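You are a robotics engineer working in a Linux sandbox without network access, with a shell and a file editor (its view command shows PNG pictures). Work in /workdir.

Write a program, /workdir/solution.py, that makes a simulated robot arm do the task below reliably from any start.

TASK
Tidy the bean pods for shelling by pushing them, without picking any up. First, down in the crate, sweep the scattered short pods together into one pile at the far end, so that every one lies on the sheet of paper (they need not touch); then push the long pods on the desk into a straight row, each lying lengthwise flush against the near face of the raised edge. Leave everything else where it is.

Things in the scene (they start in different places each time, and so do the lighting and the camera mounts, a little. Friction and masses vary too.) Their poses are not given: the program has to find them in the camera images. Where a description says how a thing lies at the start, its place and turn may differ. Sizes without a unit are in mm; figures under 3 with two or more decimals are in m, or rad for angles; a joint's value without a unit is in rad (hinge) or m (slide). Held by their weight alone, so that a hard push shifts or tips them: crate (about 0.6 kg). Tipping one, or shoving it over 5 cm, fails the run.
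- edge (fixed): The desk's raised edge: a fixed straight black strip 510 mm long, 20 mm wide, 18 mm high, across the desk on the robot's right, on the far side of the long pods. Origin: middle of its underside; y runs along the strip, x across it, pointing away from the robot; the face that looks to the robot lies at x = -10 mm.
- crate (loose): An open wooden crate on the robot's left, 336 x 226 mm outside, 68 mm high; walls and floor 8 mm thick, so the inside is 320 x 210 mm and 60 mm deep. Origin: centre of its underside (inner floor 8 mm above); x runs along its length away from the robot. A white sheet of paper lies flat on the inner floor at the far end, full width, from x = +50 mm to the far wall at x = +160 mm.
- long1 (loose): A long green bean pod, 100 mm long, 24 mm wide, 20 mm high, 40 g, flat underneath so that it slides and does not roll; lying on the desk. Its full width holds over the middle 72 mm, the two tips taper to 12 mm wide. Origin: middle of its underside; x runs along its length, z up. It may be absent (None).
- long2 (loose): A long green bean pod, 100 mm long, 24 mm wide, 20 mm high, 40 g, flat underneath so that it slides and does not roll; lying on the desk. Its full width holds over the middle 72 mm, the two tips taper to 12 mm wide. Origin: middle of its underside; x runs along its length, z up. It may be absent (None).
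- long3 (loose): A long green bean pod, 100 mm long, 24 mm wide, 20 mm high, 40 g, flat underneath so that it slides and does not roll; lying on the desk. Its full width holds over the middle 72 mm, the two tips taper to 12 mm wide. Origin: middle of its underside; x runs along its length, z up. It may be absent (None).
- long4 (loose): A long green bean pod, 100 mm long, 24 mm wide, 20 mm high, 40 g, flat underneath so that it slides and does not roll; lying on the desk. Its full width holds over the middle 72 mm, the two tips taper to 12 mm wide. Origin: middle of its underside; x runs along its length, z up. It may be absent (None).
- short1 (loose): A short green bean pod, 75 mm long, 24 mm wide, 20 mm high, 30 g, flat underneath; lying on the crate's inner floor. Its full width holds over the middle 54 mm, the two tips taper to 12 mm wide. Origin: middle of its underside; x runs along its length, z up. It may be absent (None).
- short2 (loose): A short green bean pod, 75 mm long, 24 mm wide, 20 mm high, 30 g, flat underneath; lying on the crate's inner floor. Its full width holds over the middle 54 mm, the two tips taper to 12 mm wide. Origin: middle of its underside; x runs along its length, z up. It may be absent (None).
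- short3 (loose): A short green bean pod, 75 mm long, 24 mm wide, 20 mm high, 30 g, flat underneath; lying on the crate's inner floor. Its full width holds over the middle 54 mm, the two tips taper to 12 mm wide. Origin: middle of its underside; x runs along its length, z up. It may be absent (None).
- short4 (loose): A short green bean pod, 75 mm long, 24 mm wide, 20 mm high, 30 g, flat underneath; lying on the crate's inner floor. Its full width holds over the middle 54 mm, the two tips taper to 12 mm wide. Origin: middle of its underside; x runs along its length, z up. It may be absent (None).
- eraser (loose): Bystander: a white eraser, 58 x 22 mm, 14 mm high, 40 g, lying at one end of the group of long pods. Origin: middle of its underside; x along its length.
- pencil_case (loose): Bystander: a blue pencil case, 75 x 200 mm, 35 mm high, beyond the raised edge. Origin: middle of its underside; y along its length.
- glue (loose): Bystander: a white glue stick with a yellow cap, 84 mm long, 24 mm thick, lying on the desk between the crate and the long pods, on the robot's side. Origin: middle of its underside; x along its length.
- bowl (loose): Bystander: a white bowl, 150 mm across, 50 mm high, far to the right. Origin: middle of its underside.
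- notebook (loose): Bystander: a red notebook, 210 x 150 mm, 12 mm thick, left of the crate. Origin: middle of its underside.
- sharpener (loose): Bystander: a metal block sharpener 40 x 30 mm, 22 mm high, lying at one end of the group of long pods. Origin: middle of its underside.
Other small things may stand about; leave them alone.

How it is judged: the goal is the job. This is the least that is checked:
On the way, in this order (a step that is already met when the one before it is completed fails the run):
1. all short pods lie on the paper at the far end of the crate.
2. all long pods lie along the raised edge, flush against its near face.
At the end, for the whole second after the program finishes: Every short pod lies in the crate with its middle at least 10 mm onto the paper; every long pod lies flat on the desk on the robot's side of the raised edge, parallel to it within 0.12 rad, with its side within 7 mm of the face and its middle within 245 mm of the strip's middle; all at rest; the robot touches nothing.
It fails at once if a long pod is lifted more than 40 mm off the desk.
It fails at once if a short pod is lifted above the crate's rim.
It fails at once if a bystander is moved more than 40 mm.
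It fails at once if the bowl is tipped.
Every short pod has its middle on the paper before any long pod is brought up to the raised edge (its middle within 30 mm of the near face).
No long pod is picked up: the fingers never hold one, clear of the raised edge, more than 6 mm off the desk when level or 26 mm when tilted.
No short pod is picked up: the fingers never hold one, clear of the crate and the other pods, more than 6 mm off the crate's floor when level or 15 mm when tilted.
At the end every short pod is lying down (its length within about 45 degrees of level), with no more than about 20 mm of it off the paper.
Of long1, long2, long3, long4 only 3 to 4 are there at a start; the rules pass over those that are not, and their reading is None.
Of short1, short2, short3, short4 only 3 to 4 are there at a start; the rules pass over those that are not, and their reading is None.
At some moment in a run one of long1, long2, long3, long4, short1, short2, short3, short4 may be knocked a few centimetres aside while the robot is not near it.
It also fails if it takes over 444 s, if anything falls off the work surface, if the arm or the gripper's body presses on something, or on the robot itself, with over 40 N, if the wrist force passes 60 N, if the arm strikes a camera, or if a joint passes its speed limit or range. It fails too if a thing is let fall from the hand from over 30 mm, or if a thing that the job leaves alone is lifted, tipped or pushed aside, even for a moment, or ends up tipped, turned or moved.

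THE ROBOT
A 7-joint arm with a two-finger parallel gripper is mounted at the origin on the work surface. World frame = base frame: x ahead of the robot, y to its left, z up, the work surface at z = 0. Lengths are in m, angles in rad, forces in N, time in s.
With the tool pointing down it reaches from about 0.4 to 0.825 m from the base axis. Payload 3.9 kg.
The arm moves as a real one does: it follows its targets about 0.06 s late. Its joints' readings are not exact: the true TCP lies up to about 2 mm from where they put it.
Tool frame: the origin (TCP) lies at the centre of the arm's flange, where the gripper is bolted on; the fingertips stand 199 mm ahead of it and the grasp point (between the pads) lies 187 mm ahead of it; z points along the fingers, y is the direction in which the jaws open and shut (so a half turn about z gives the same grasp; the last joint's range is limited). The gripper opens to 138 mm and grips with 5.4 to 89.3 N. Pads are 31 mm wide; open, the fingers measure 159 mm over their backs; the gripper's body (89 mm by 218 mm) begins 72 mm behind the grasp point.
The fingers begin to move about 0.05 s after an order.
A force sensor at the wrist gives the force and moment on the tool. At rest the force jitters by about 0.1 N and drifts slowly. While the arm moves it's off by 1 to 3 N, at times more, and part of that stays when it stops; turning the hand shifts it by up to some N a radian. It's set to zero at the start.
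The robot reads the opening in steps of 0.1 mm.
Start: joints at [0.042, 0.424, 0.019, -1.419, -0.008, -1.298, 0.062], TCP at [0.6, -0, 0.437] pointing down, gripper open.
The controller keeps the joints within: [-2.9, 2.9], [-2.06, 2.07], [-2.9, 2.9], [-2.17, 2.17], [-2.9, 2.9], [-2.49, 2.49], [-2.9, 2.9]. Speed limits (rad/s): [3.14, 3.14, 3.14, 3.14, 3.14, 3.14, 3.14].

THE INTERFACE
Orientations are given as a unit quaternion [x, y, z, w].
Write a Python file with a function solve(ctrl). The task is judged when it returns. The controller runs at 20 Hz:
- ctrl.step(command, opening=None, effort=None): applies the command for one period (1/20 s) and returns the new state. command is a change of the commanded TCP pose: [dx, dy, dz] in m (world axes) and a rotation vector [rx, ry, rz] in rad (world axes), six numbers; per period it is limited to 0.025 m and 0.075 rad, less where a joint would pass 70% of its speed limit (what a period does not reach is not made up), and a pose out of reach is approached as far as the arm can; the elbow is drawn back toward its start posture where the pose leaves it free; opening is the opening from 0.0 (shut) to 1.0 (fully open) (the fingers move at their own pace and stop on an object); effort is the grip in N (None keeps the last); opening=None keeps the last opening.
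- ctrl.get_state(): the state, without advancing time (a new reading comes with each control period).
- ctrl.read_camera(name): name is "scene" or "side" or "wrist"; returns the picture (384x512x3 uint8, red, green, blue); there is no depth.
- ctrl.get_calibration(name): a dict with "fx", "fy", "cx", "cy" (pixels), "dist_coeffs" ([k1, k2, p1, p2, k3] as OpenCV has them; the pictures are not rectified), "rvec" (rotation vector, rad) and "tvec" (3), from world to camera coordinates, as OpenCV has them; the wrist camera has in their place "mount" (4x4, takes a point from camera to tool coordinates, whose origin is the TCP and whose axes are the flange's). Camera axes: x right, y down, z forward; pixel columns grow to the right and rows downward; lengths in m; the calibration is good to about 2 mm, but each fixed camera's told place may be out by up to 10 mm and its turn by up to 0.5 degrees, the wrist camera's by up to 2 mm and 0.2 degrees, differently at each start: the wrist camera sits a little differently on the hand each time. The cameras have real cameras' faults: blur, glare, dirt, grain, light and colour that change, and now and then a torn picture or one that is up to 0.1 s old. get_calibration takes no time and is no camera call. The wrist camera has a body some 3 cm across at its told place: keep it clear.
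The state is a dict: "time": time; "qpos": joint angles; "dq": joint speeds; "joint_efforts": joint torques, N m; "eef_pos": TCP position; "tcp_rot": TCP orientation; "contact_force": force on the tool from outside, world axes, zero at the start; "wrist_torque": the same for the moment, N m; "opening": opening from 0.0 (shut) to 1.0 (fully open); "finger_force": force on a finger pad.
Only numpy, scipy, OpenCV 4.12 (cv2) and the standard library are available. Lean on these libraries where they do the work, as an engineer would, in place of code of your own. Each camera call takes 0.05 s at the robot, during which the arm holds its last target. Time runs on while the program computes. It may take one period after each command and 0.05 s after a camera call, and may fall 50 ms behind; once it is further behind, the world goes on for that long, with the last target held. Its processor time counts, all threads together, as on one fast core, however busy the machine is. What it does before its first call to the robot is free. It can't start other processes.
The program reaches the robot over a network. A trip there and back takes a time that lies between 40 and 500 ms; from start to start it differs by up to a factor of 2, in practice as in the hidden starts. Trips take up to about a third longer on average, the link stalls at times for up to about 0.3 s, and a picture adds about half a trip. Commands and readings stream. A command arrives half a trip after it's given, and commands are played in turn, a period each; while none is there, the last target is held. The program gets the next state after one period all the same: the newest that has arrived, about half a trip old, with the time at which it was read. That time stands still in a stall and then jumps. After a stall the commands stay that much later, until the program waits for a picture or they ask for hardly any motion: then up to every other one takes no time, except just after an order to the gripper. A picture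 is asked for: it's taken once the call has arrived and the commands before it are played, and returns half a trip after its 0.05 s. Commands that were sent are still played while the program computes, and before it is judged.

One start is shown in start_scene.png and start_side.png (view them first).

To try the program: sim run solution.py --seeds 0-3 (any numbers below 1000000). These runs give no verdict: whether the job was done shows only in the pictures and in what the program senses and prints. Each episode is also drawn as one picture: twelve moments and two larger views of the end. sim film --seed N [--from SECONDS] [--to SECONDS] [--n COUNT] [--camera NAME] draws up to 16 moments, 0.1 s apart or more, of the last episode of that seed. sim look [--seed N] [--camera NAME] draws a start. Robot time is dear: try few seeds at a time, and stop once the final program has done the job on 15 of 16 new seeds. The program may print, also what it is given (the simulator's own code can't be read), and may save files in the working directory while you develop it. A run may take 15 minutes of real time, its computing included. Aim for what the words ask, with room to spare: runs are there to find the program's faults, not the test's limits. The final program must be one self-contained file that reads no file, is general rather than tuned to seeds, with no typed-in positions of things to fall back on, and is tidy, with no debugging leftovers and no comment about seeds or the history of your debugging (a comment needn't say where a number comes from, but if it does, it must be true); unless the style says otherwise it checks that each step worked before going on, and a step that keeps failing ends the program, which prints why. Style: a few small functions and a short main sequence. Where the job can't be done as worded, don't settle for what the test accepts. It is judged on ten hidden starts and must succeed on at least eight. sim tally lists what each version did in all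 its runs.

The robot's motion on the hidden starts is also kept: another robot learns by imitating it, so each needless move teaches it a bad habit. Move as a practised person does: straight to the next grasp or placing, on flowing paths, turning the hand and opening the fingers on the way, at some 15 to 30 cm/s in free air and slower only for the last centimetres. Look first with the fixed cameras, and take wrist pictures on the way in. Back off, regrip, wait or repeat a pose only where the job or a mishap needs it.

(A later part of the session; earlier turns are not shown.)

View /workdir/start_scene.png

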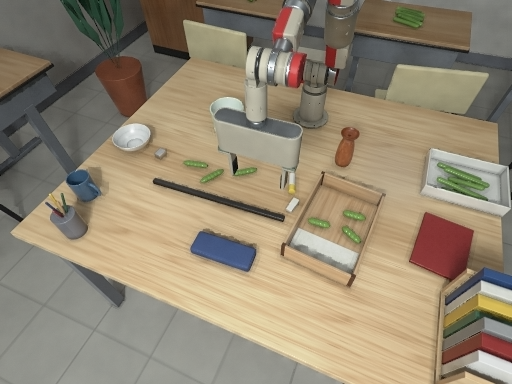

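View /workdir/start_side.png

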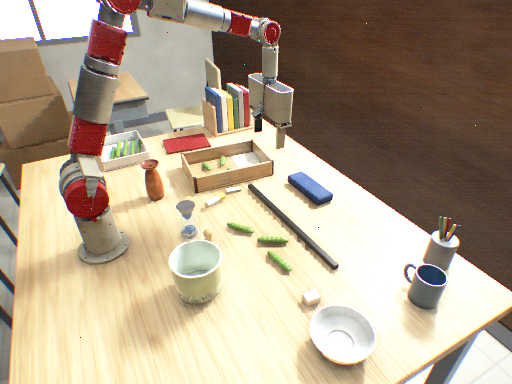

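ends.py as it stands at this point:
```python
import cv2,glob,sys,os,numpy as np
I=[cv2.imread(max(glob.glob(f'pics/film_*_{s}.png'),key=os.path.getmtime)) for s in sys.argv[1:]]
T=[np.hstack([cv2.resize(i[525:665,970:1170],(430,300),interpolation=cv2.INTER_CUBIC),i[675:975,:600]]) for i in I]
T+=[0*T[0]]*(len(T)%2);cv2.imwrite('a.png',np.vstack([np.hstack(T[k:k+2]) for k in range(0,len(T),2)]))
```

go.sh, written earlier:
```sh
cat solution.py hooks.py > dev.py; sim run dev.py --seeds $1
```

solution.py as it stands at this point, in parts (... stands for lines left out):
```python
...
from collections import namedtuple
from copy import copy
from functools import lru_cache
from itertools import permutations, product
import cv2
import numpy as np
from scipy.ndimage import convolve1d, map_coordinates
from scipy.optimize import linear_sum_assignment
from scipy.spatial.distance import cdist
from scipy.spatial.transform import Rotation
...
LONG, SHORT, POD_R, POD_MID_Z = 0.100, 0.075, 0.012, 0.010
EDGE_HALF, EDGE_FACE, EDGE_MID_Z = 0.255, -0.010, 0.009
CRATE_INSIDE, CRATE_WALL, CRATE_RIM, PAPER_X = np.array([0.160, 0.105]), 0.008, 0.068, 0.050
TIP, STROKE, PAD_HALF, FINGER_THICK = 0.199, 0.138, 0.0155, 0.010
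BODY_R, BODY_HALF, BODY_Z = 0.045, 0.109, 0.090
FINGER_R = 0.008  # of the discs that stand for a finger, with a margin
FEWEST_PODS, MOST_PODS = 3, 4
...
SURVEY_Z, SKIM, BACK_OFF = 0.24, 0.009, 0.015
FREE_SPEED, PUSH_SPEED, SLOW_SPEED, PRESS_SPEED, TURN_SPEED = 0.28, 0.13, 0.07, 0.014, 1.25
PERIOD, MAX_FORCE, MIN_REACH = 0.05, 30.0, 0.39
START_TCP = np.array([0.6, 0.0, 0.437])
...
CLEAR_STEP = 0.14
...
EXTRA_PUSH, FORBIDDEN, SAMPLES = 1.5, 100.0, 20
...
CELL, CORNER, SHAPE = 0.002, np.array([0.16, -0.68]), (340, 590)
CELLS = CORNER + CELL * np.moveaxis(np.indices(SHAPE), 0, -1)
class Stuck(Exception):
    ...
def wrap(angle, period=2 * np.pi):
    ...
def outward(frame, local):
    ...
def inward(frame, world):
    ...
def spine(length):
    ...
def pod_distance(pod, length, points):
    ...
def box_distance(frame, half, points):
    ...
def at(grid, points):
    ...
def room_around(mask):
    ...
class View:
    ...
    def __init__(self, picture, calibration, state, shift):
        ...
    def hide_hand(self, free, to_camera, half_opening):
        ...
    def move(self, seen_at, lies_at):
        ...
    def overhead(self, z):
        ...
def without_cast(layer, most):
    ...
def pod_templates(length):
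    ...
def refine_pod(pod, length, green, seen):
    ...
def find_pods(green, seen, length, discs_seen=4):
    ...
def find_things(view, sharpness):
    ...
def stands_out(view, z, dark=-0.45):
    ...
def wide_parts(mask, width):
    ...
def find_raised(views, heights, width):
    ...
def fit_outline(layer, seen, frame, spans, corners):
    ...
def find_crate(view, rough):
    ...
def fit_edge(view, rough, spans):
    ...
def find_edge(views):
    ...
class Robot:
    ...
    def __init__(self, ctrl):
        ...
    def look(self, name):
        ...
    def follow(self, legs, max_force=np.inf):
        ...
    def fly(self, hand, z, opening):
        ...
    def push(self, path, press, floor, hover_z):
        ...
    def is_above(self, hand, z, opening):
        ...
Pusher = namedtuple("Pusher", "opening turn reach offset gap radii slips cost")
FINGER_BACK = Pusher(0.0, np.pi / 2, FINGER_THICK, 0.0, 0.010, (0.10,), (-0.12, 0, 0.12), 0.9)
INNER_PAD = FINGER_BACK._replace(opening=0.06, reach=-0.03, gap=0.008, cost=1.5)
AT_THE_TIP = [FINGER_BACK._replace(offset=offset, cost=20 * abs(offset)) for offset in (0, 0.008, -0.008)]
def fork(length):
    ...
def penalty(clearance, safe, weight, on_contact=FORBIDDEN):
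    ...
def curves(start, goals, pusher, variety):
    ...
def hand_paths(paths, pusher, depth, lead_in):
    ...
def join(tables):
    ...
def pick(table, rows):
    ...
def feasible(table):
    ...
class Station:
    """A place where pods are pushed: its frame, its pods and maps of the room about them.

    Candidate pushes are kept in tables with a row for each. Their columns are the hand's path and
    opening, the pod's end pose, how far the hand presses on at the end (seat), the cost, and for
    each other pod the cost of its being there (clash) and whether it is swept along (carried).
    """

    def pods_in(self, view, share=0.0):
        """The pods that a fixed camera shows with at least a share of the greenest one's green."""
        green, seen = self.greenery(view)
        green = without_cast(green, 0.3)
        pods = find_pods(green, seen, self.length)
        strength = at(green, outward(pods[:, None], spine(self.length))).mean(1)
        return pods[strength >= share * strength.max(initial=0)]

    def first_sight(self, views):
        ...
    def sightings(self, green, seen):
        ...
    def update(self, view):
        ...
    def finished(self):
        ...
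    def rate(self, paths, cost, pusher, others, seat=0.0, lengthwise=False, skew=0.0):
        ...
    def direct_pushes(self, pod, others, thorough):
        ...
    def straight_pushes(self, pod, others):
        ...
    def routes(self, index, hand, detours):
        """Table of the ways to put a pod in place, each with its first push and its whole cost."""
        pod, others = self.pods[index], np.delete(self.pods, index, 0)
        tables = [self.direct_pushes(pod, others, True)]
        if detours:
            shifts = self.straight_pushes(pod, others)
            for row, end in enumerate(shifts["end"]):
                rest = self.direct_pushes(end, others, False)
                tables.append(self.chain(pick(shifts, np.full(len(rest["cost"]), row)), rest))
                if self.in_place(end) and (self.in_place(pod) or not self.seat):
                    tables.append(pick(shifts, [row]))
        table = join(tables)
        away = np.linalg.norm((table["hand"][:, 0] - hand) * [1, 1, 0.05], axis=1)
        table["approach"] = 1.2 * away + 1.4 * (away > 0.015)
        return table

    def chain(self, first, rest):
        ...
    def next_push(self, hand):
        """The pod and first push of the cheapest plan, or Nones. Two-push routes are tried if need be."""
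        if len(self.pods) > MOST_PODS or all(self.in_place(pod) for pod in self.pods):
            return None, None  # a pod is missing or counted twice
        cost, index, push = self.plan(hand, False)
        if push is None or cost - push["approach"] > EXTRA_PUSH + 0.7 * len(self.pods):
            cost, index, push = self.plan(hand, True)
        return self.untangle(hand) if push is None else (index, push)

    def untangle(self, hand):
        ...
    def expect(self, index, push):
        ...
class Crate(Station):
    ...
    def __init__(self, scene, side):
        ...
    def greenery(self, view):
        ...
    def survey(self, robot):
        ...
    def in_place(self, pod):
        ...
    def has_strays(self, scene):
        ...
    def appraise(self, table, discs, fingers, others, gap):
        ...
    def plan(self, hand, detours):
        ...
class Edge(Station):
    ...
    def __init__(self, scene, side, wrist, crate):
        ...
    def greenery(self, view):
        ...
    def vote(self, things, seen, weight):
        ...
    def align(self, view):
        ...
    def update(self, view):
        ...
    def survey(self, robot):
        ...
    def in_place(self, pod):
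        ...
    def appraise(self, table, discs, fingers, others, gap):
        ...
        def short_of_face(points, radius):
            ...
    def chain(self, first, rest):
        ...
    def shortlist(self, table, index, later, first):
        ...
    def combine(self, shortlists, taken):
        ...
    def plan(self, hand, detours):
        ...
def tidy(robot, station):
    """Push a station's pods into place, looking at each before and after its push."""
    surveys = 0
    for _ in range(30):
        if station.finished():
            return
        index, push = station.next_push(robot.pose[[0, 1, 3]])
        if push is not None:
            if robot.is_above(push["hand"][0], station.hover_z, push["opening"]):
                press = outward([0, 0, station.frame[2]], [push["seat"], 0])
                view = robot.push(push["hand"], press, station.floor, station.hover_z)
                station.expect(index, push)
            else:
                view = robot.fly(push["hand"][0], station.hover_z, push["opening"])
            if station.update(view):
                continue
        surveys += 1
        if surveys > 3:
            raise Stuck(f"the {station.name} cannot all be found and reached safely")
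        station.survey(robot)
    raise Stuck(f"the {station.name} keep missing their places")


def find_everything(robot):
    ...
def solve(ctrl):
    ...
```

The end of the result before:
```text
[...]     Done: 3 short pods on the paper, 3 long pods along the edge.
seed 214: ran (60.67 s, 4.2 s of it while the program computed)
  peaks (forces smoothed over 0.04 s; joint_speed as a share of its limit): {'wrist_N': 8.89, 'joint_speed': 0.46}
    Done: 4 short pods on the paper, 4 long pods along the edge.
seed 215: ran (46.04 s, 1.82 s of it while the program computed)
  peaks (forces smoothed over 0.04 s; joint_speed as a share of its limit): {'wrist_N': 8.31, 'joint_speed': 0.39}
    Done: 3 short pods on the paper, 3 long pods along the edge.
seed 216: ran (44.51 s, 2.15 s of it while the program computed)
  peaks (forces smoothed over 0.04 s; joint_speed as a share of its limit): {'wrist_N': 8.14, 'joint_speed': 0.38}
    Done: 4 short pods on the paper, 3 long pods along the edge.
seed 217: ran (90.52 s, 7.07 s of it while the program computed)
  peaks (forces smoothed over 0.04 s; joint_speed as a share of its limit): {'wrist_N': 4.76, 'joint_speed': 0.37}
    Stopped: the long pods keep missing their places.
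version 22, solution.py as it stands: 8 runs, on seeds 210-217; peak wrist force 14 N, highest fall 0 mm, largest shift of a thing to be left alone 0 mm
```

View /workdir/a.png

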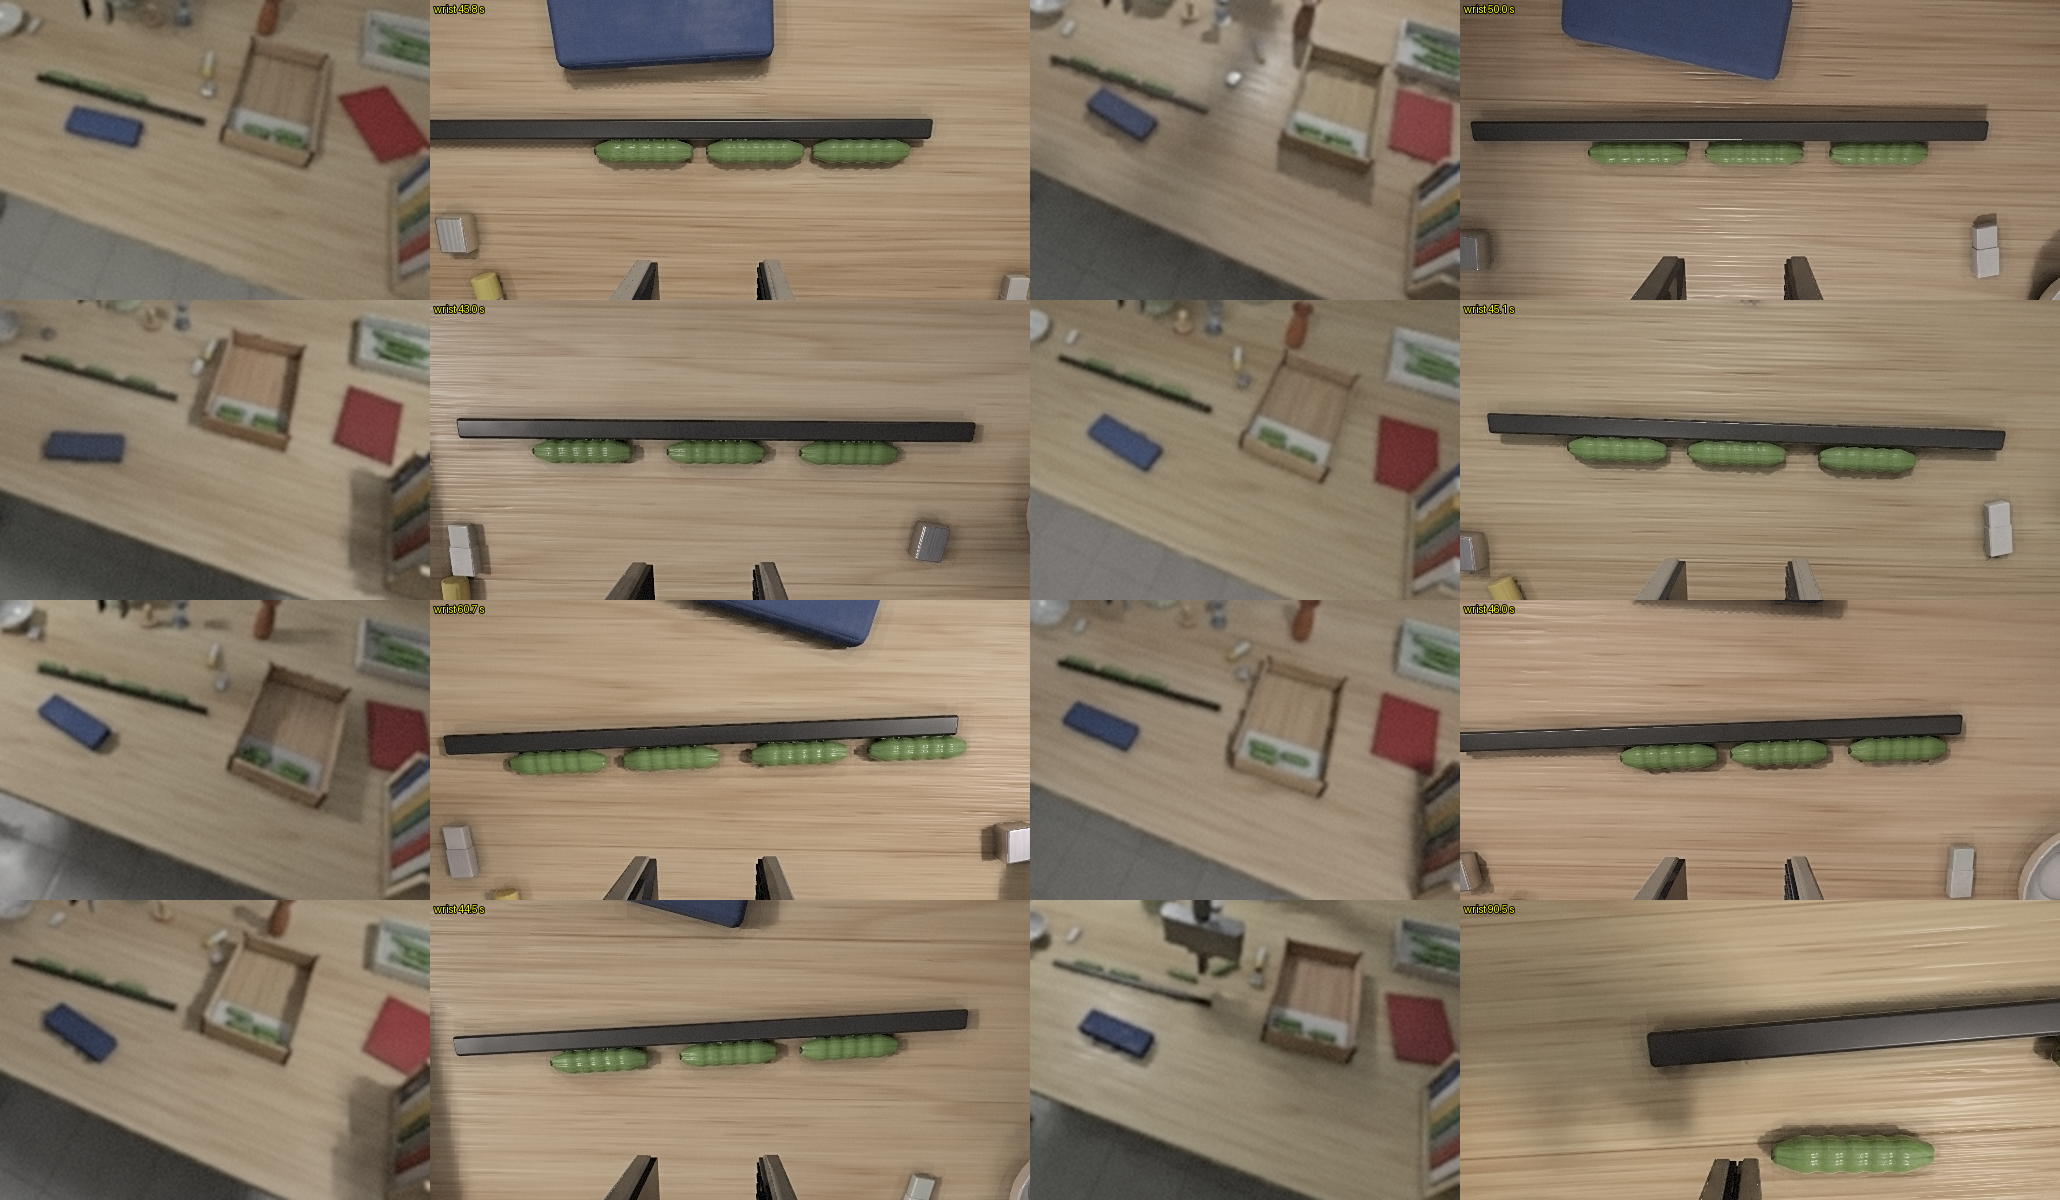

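```bash
cd /workdir && sh go.sh 217-217 | cut -c1-150 | tee /tmp/o.txt; f=$(grep -o 'd/r.*pkl' /tmp/o.txt); python3 show.py $f a.png 24
```

View /workdir/a.png

```text
seed 217: ran (82.01 s, 5.75 s of it while the program computed)
  peaks (forces smoothed over 0.04 s; joint_speed as a share of its limit): {'wrist_N': 6.12, 'joint_speed': 0.37}
  printed:
      4.3 look z0.24 short moved [14 14] n3 frame (462.0 280.9 0.03)[[-64, -55], [13, 69], [2, -46]] 
      7.4 look z0.08 short moved [2 0 2] n3 frame (462.0 280.9 0.03) 
     11.7 PUSH F c0.9 turn -0.16 len 174 err(along,across,ang) (-5.1 -3.1 -0.08) now (101.1 -45.2 -0.08) F [ 0. -0. -1.] n3 plan 0.18s 
     13.8 look z0.08 short moved [3 4 5] n3 frame (462.0 280.9 0.03) 
     17.4 PUSH F c1.0 turn -0.37 len 117 err(along,across,ang) (1.6 1.9 -0.02) now (113.1 41.8 -0.02) F [ 0. -0. -1.] n3 plan 0.05s 
     21.2 look z0.24 long  moved [2 8 2 6] n4 frame (573.7 -232.0 -0.00)[[-144, 250], [-75, 140], [-152, -189], [-121, -42]] 
       scene crate [[102, -45], [110, 47]] wrist [[113, 42], [119, -41], [99, -46]]
     24.5 look z0.06 long  moved [ 0  0  2 47] n4 frame (573.7 -232.0 -0.00) 
     26.9 look z0.06 long  moved [0 6 0 0] n4 frame (573.7 -232.0 -0.00) 
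     29.7 look z0.06 long  moved [2 0 0 0] n4 frame (573.7 -232.0 -0.00) 
     34.5 PUSH F c1.1 turn 0.51 len 161 err(along,across,ang) (9.6 -2.5 -0.00) now (-19.9 -145.1 -0.00) F [ 0. -0. -1.] n4 plan 0.64s 
     36.7 look z0.06 long  moved [4 2 0 0] n4 frame (574.4 -232.0 -0.00) 
     40.3 PUSH F c0.2 turn -0.26 len 76 err(along,across,ang) (-2.2 -1.4 -0.00) now (-20.0 -26.6 -0.00) F [ 0. -0. -0.] n4 plan 0.08s 
     42.6 look z0.06 long  moved [0 0 1 3] n4 frame (573.0 -232.0 0.00) 
     44.8 look z0.06 long  moved [1 0 0 0] n4 frame (572.5 -232.0 0.00) 
     46.8 look z0.06 long  moved [2 0 0 0] n4 frame (572.3 -232.0 0.00) 
     48.8 look z0.06 long  moved [2 0 0 0] n4 frame (572.1 -232.0 0.01) 
     50.8 look z0.06 long  moved [2 2 0 0] n4 frame (572.0 -232.0 0.01) 
     54.6 PUSH F c0.5 turn 0.07 len 80 err(along,across,ang) (14.6 -1.7 -0.00) now (-20.1 119.0 -0.00) F [ 0. -0. -1.] n4 plan 0.07s 
     57.1 look z0.06 long  moved [5 0 2 0] n4 frame (571.8 -232.0 0.01) 
     59.5 look z0.06 long  moved [0 6 0 0] n4 frame (571.6 -232.0 0.01) 
     62.0 look z0.06 long  moved [5 1 0 0] n4 frame (571.6 -232.0 0.01) 
     64.5 look z0.06 long  moved [0 5 0 0] n4 frame (571.3 -232.0 0.01) 
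     66.9 look z0.06 long  moved [5 1 0 0] n4 frame (571.3 -232.0 0.01) 
     71.8 PUSH F c2.4 turn -0.80 len 153 err(along,across,ang) (5.8 -1.6 -0.02) now (-20.0 223.5 -0.02) F [ 0.  0. -1.] n4 plan 0.23s 
     73.8 look z0.06 long  moved [3 0 1 0] n4 frame (571.2 -232.0 0.01) 
     77.5 PUSH F c0.6 turn 0.15 len 58 err(along,across,ang) (12.6 -2.6 -0.01) now (-19.3 126.9 -0.01) F [ 0.  0. -1.] n4 plan 0.09s 
     79.9 look z0.24 long  moved [3 5 2 3] n4 frame (571.0 -232.0 0.01)[[-23, 221], [-22, 125], [-23, -29], [-23, -149]] 
       scene crate [[102, -45], [110, 47]] wrist [[113, 42], [119, -41], [99, -46]]
    Done: 3 short pods on the paper, 4 long pods along the edge.
    d/r188108.pkl
seed 217 drawn, picture: /workdir/pics/film_95_217.png
1 run
```

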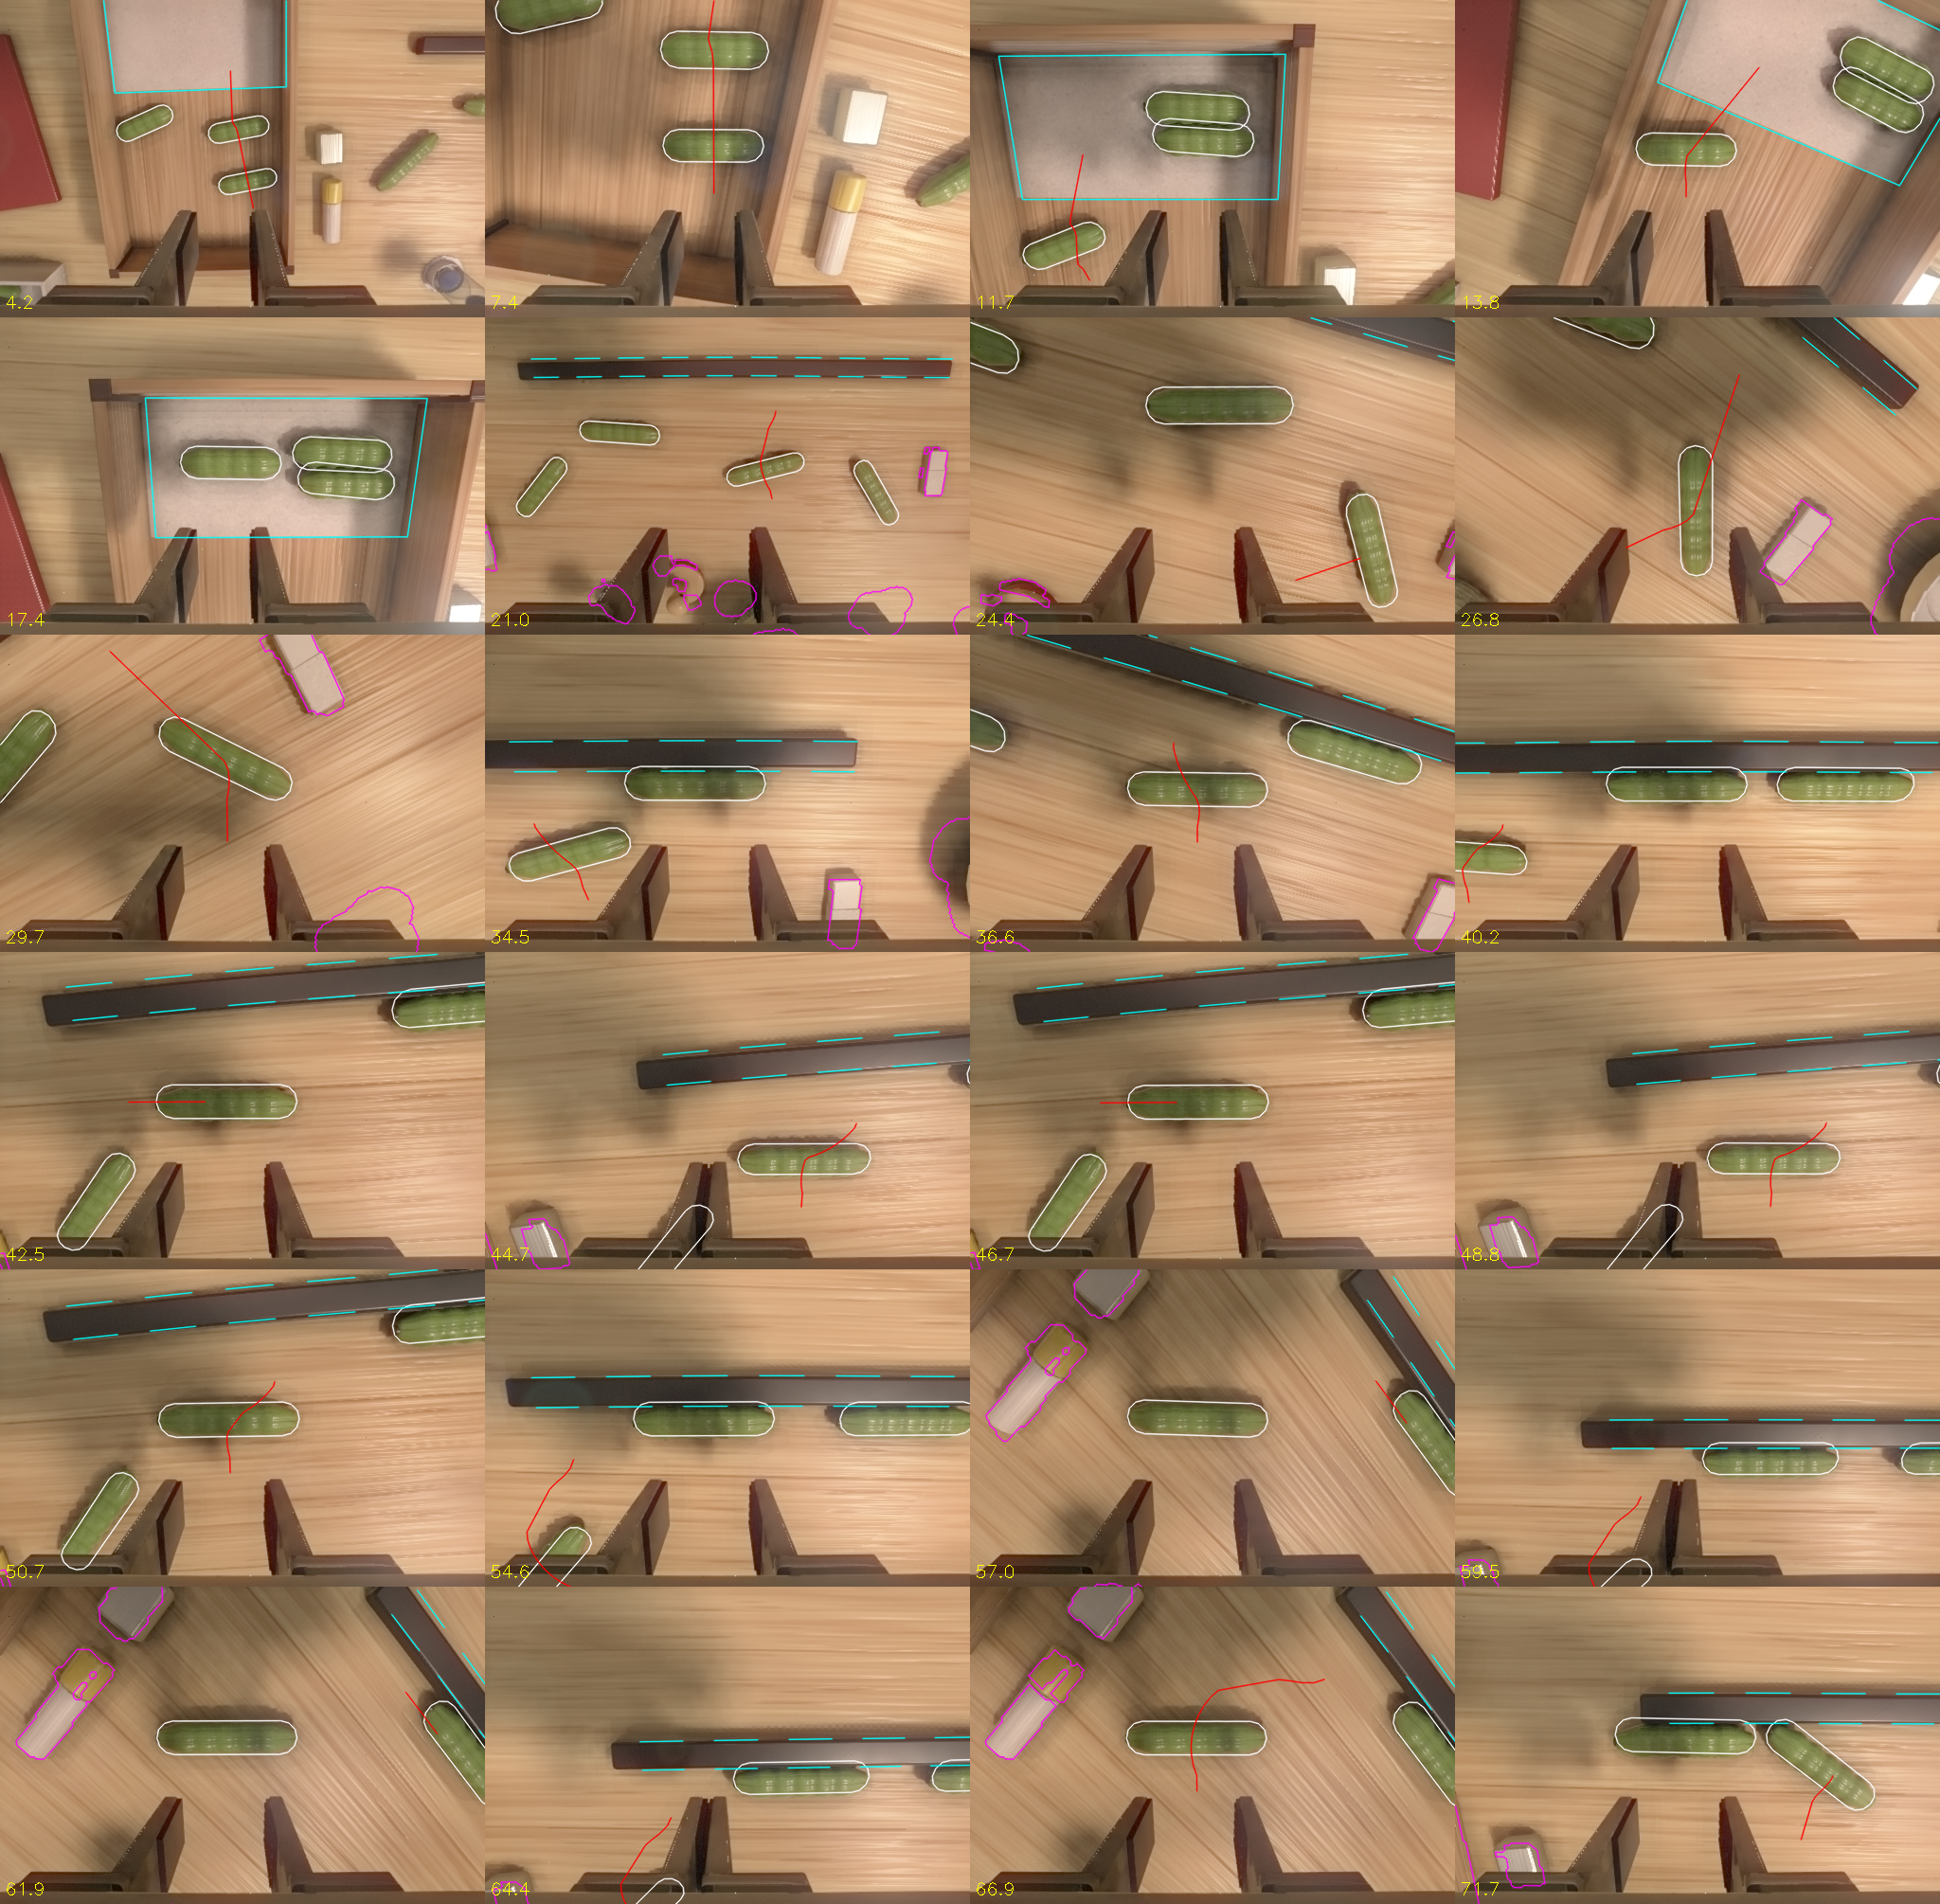

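```bash
cd /workdir && python3 - <<'E'
s=open('solution.py').read()
def rep(a,b):
    global s
    assert s.count(a)==1,a
    s=s.replace(a,b)
rep('''    def pods_in(self, view, share=0.0):''','''    approaches = 0  # moves made towards a push since the last one; each makes a change of plan dearer

    def pods_in(self, view, share=0.0):''')
rep('''1.2 * away + 1.4 * (away > 0.015)''','''1.2 * away + 1.4 * 2.5 ** min(self.approaches, 3) * (away > 0.015)''')
rep('''        if push is None or cost - push["approach"] > EXTRA_PUSH + 0.7 * len(self.pods):
''','''        if (push is None or cost - push["approach"] > EXTRA_PUSH + 0.7 * len(self.pods)
                or self.approaches and push["approach"] > 1):
''')
rep('''                station.expect(index, push)
            else:
                view = robot.fly(push["hand"][0], station.hover_z, push["opening"])
''','''                station.expect(index, push)
                station.approaches = 0
            else:
                view = robot.fly(push["hand"][0], station.hover_z, push["opening"])
                station.approaches += 1
''')
open('solution.py','w').write(s)
E
cat > t18.py <<'E'
import pickle,sys,glob
from solution import *
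from scipy.spatial.transform import Rotation as Ro
for f in sys.argv[1:]:
  D=pickle.load(open(f,'rb'));E=D['ev'];prev=None;k=0
  for ev in E:
    if ev[0]=='plan' and ev[2][0]=='l':
        s=D['pics'][ev[1]-1][2]
        hover=prev is not None and np.linalg.norm(s['eef_pos'][:2]-prev['hand'][0,:2])<.012 and np.linalg.norm(prev['hand'][0,:2]-prev['hand'][-1,:2])>.035
        k=k+1 if hover else 0
        if hover and np.linalg.norm((ev[6]['hand'][0]-prev['hand'][0])*[1,1,.05])>.02:
            e=Edge.__new__(Edge);e.frame=ev[4];e.pods=ev[3].copy();e.room=room_around(ev[7]);e.headroom=np.ones(SHAPE);e.count=4;o=[]
            for e.approaches in (1,2,3):
                i,p=e.next_push(prev['hand'][0]);o.append('%s c%.1f'%('leave' if p.get('approach',2)>1 else 'stay',p['cost']-p.get('approach',0)))
            print(f[3:9],round(s['time'],1),k,o)
        prev=ev[6]
E
python3 t18.py d/r188108.pkl $(grep -ho 'd/r.*pkl' run130.log run134.log run138.log runa.log runb.log runc.log | sort -u); python3 t2.py e 0 60 | grep -c True
```

```text
188108 24.4 1 ['leave c0.1', 'leave c0.1', 'leave c0.1']
188108 26.8 2 ['leave c1.2', 'leave c1.2', 'leave c1.2']
188108 42.5 1 ['stay c0.4', 'stay c0.4', 'stay c0.4']
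188108 44.7 2 ['stay c1.8', 'stay c1.8', 'stay c1.8']
188108 46.7 3 ['stay c0.4', 'stay c0.4', 'stay c0.4']
188108 48.8 4 ['stay c1.8', 'stay c1.8', 'stay c1.8']
188108 57.0 1 ['stay c2.3', 'stay c2.3', 'stay c2.3']
188108 59.5 2 ['leave c2.3', 'leave c2.3', 'leave c2.3']
188108 61.9 3 ['stay c2.4', 'stay c2.4', 'stay c2.4']
188108 64.4 4 ['leave c2.4', 'leave c2.4', 'leave c2.4']
175449 36.1 1 ['leave c3.3', 'leave c3.3', 'leave c3.3']
201404 43.2 1 ['leave c3.5', 'leave c3.5', 'leave c3.5']
207023 21.7 1 ['leave c0.6', 'stay c0.8', 'stay c0.8']
240908 41.5 1 ['leave c0.4', 'leave c0.4', 'leave c0.4']
60
```

```bash
cd /workdir && cp solution.py v8.py; for s in 217-217 230-232 233-236; do sim run solution.py --seeds $s | grep -v 'drawn\|printed\|run$'; done | tee final2.log; python3 ends.py 217 230 231 232 233 234 235 236; sim tally | tail -1
```

View /workdir/a.png

```text
seed 217: ran (78.41 s, 6.23 s of it while the program computed)
  peaks (forces smoothed over 0.04 s; joint_speed as a share of its limit): {'wrist_N': 5.66, 'joint_speed': 0.4}
    Done: 3 short pods on the paper, 4 long pods along the edge.
seed 230: ran (55.93 s, 3.54 s of it while the program computed)
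  peaks (forces smoothed over 0.04 s; joint_speed as a share of its limit): {'wrist_N': 6.82, 'joint_speed': 0.45}
    Done: 4 short pods on the paper, 4 long pods along the edge.
seed 231: ran (62.38 s, 12.69 s of it while the program computed)
  peaks (forces smoothed over 0.04 s; joint_speed as a share of its limit): {'wrist_N': 9.8, 'joint_speed': 0.33}
    Stopped: the long pods cannot all be found and reached safely.
seed 232: ran (56.55 s, 2.83 s of it while the program computed)
  peaks (forces smoothed over 0.04 s; joint_speed as a share of its limit): {'wrist_N': 11.45, 'joint_speed': 0.41}
    Done: 3 short pods on the paper, 3 long pods along the edge.
seed 233: ran (67.49 s, 3.51 s of it while the program computed)
  peaks (forces smoothed over 0.04 s; joint_speed as a share of its limit): {'wrist_N': 11.17, 'joint_speed': 0.45}
    Done: 3 short pods on the paper, 4 long pods along the edge.
seed 234: ran (85.83 s, 8.12 s of it while the program computed)
  peaks (forces smoothed over 0.04 s; joint_speed as a share of its limit): {'wrist_N': 11.86, 'joint_speed': 0.4}
    Done: 4 short pods on the paper, 4 long pods along the edge.
seed 235: ran (48.0 s, 2.21 s of it while the program computed)
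  peaks (forces smoothed over 0.04 s; joint_speed as a share of its limit): {'wrist_N': 8.4, 'joint_speed': 0.4}
    Done: 3 short pods on the paper, 3 long pods along the edge.
seed 236: ran (53.66 s, 3.83 s of it while the program computed)
  peaks (forces smoothed over 0.04 s; joint_speed as a share of its limit): {'wrist_N': 10.83, 'joint_speed': 0.48}
    Done: 4 short pods on the paper, 4 long pods along the edge.
version 23, solution.py as it stands: 8 runs, on seeds 217,230-236; peak wrist force 12 N, highest fall 0 mm, largest shift of a thing to be left alone 0 mm
```

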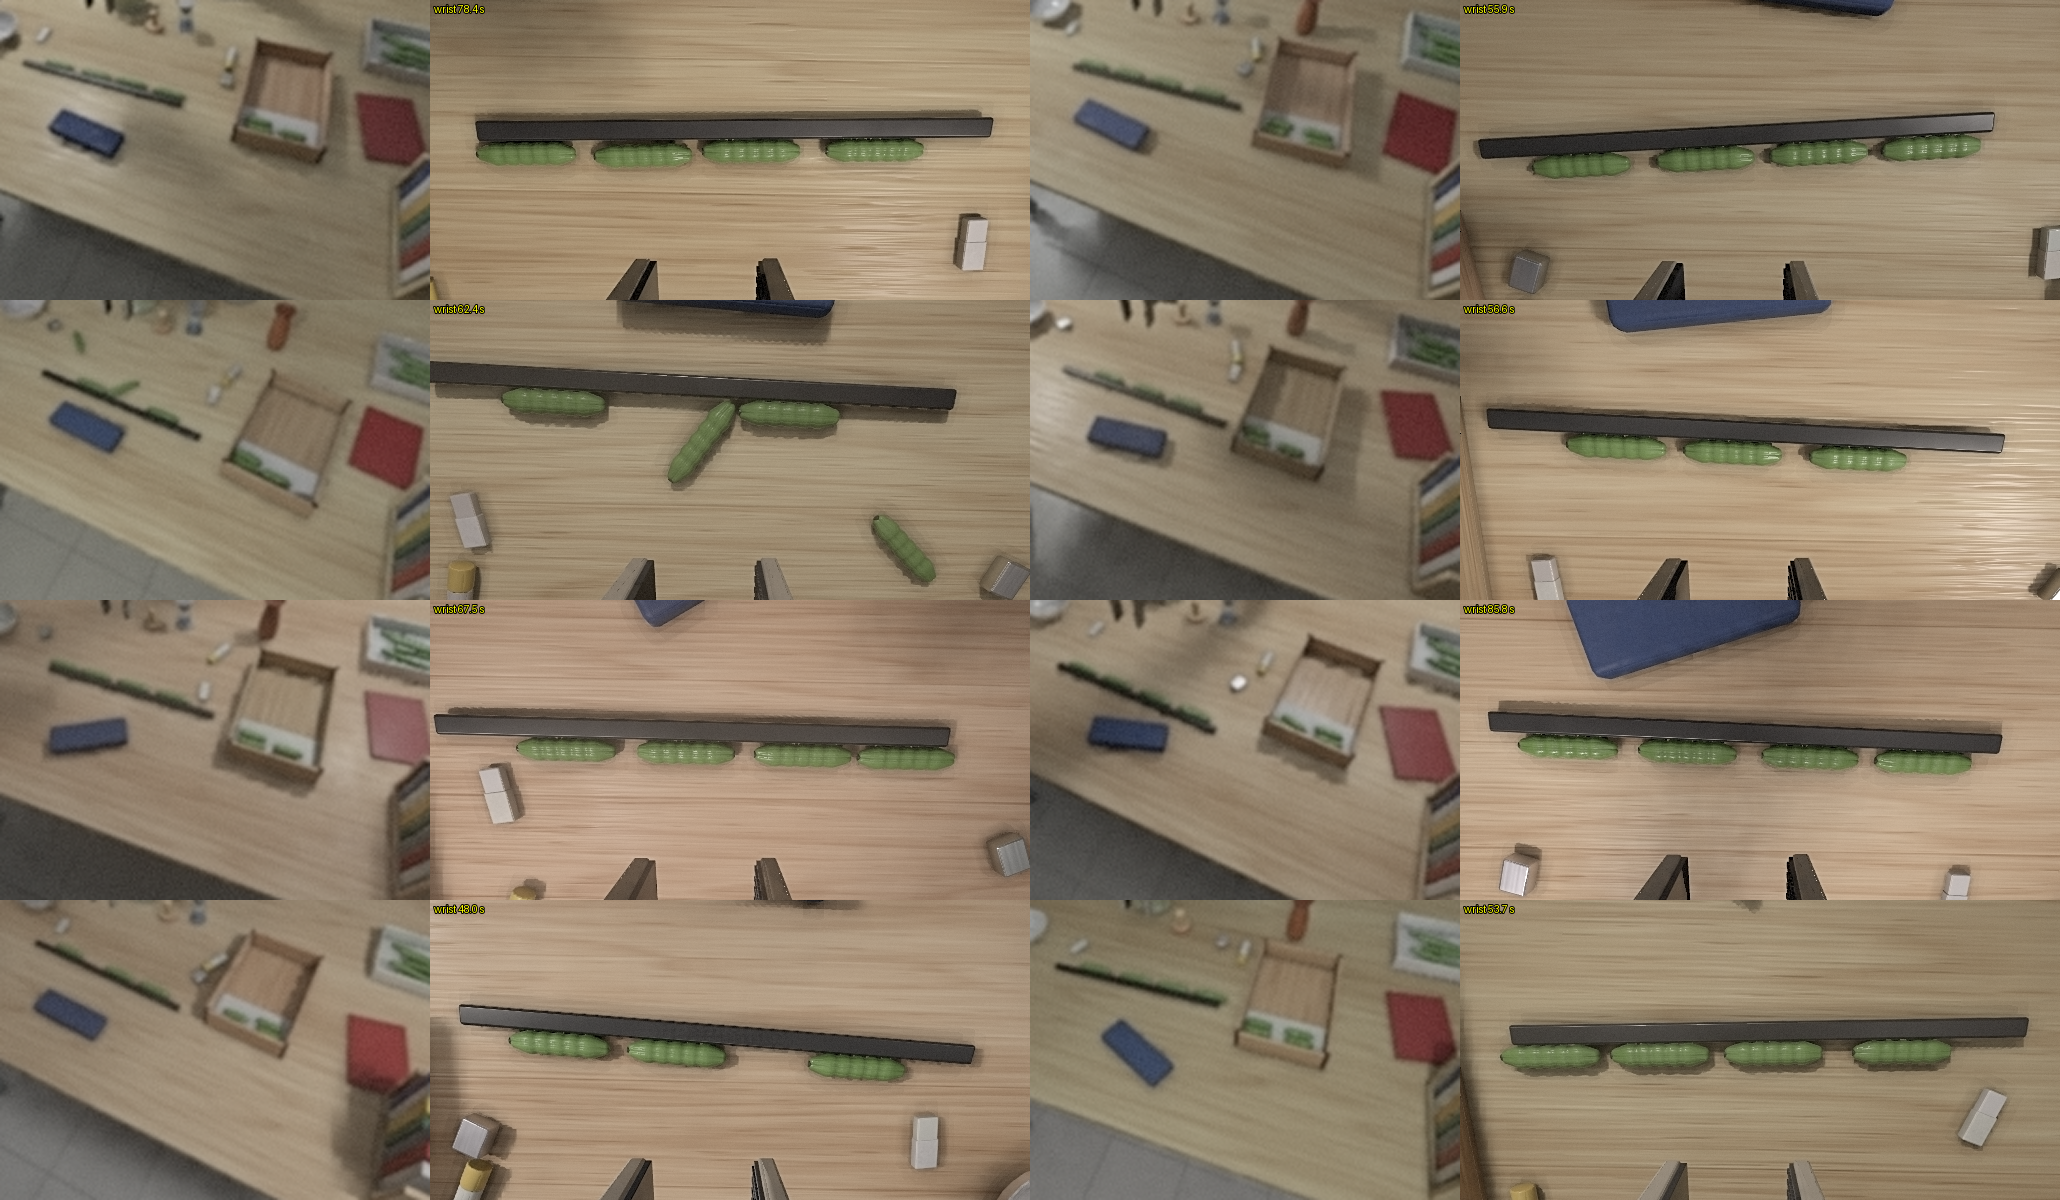

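```bash
cd /workdir && sh go.sh 231-231 | cut -c1-150 | tee /tmp/o.txt; f=$(grep -o 'd/r.*pkl' /tmp/o.txt); python3 show.py $f a.png 16
```

View /workdir/a.png

```text
seed 231: ran (68.46 s, 3.5 s of it while the program computed)
  peaks (forces smoothed over 0.04 s; joint_speed as a share of its limit): {'wrist_N': 7.88, 'joint_speed': 0.39}
  printed:
      4.4 look z0.24 short moved [5 7 7] n3 frame (562.2 312.4 -0.11)[[0, -64], [-72, 53], [-70, -61]] 
      7.6 look z0.08 short moved [3 2 3] n3 frame (562.2 312.4 -0.11) 
     11.9 PUSH F c1.6 turn 0.00 len 184 err(along,across,ang) (-2.9 -3.0 -0.03) now (101.0 -64.6 -0.03) F [ 0.  0. -1.] n3 plan 0.22s 
     14.3 look z0.08 short moved [0 0 2] n3 frame (562.2 312.4 -0.11) 
     18.6 PUSH F c0.6 turn 0.00 len 202 err(along,across,ang) (-0.7 -2.4 -0.03) now (117.4 22.8 -0.03) F [ 0.  0. -1.] n3 plan 0.08s 
     22.2 look z0.24 long  moved [2 4 4 1] n4 frame (635.1 -150.1 -0.03)[[-204, 164], [-209, -125], [-135, -2], [-157, -231]] 
       scene crate [[112, 27], [99, -62]] wrist [[117, 23], [101, -68], [120, -68]]
     25.6 look z0.06 long  moved [0 0 4 0] n4 frame (635.1 -150.1 -0.03) 
     30.4 PUSH F c0.4 turn 1.14 len 171 err(along,across,ang) (4.2 -2.2 -0.00) now (-19.9 -94.2 0.00) F [ 0.  0. -0.] n4 plan 0.78s 
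     32.8 look z0.06 long  moved [0 0 0 4] n4 frame (635.8 -150.1 -0.03) 
     37.5 PUSH F c1.1 turn 0.76 len 155 err(along,across,ang) (-8.6 -2.5 -0.01) now (-19.6 -215.6 -0.01) F [ 0.  0. -1.] n4 plan 0.12s 
     39.9 look z0.06 long  moved [0 0 0 4] n4 frame (636.0 -150.1 -0.03) 
     45.1 PUSH F c0.5 turn -0.24 len 264 err(along,across,ang) (-1.5 -2.2 0.01) now (-20.2 19.5 0.01) F [ 0. -0. -0.] n4 plan 0.08s 
     47.8 look z0.06 long  moved [0 1 5 0] n4 frame (636.3 -150.1 -0.04) 
     50.9 PUSH Bs c1.8 turn 0.00 len 55 err(along,across,ang) (7.8 -3.5 0.13) now (-62.5 -91.7 0.14) F [ 0.  0. -0.] n4 plan 0.28s 
     52.9 look z0.06 long  moved [3 3 2 0] n4 frame (636.9 -150.1 -0.04) 
     56.3 PUSH F c0.2 turn -0.14 len 53 err(along,across,ang) (4.3 -2.7 0.00) now (-19.4 -92.1 0.01) F [-0.  0. -0.] n4 plan 0.05s 
     59.1 look z0.06 long  moved [0 0 0 9] n4 frame (637.0 -150.1 -0.04) 
     63.8 PUSH F c0.4 turn -0.01 len 205 err(along,across,ang) (0.8 -1.8 0.01) now (-19.7 132.1 0.01) F [ 0. -0. -0.] n4 plan 0.05s 
     66.2 look z0.24 long  moved [3 3 4 4] n4 frame (636.6 -150.1 -0.04)[[-19, 17], [-19, 129], [-19, -96], [-19, -220]] 
       scene crate [[112, 27], [100, -62]] wrist [[117, 23], [101, -68], [120, -68]]
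    Done: 3 short pods on the paper, 4 long pods along the edge.
    d/r247627.pkl
seed 231 drawn, picture: /workdir/pics/film_104_231.png
1 run
```

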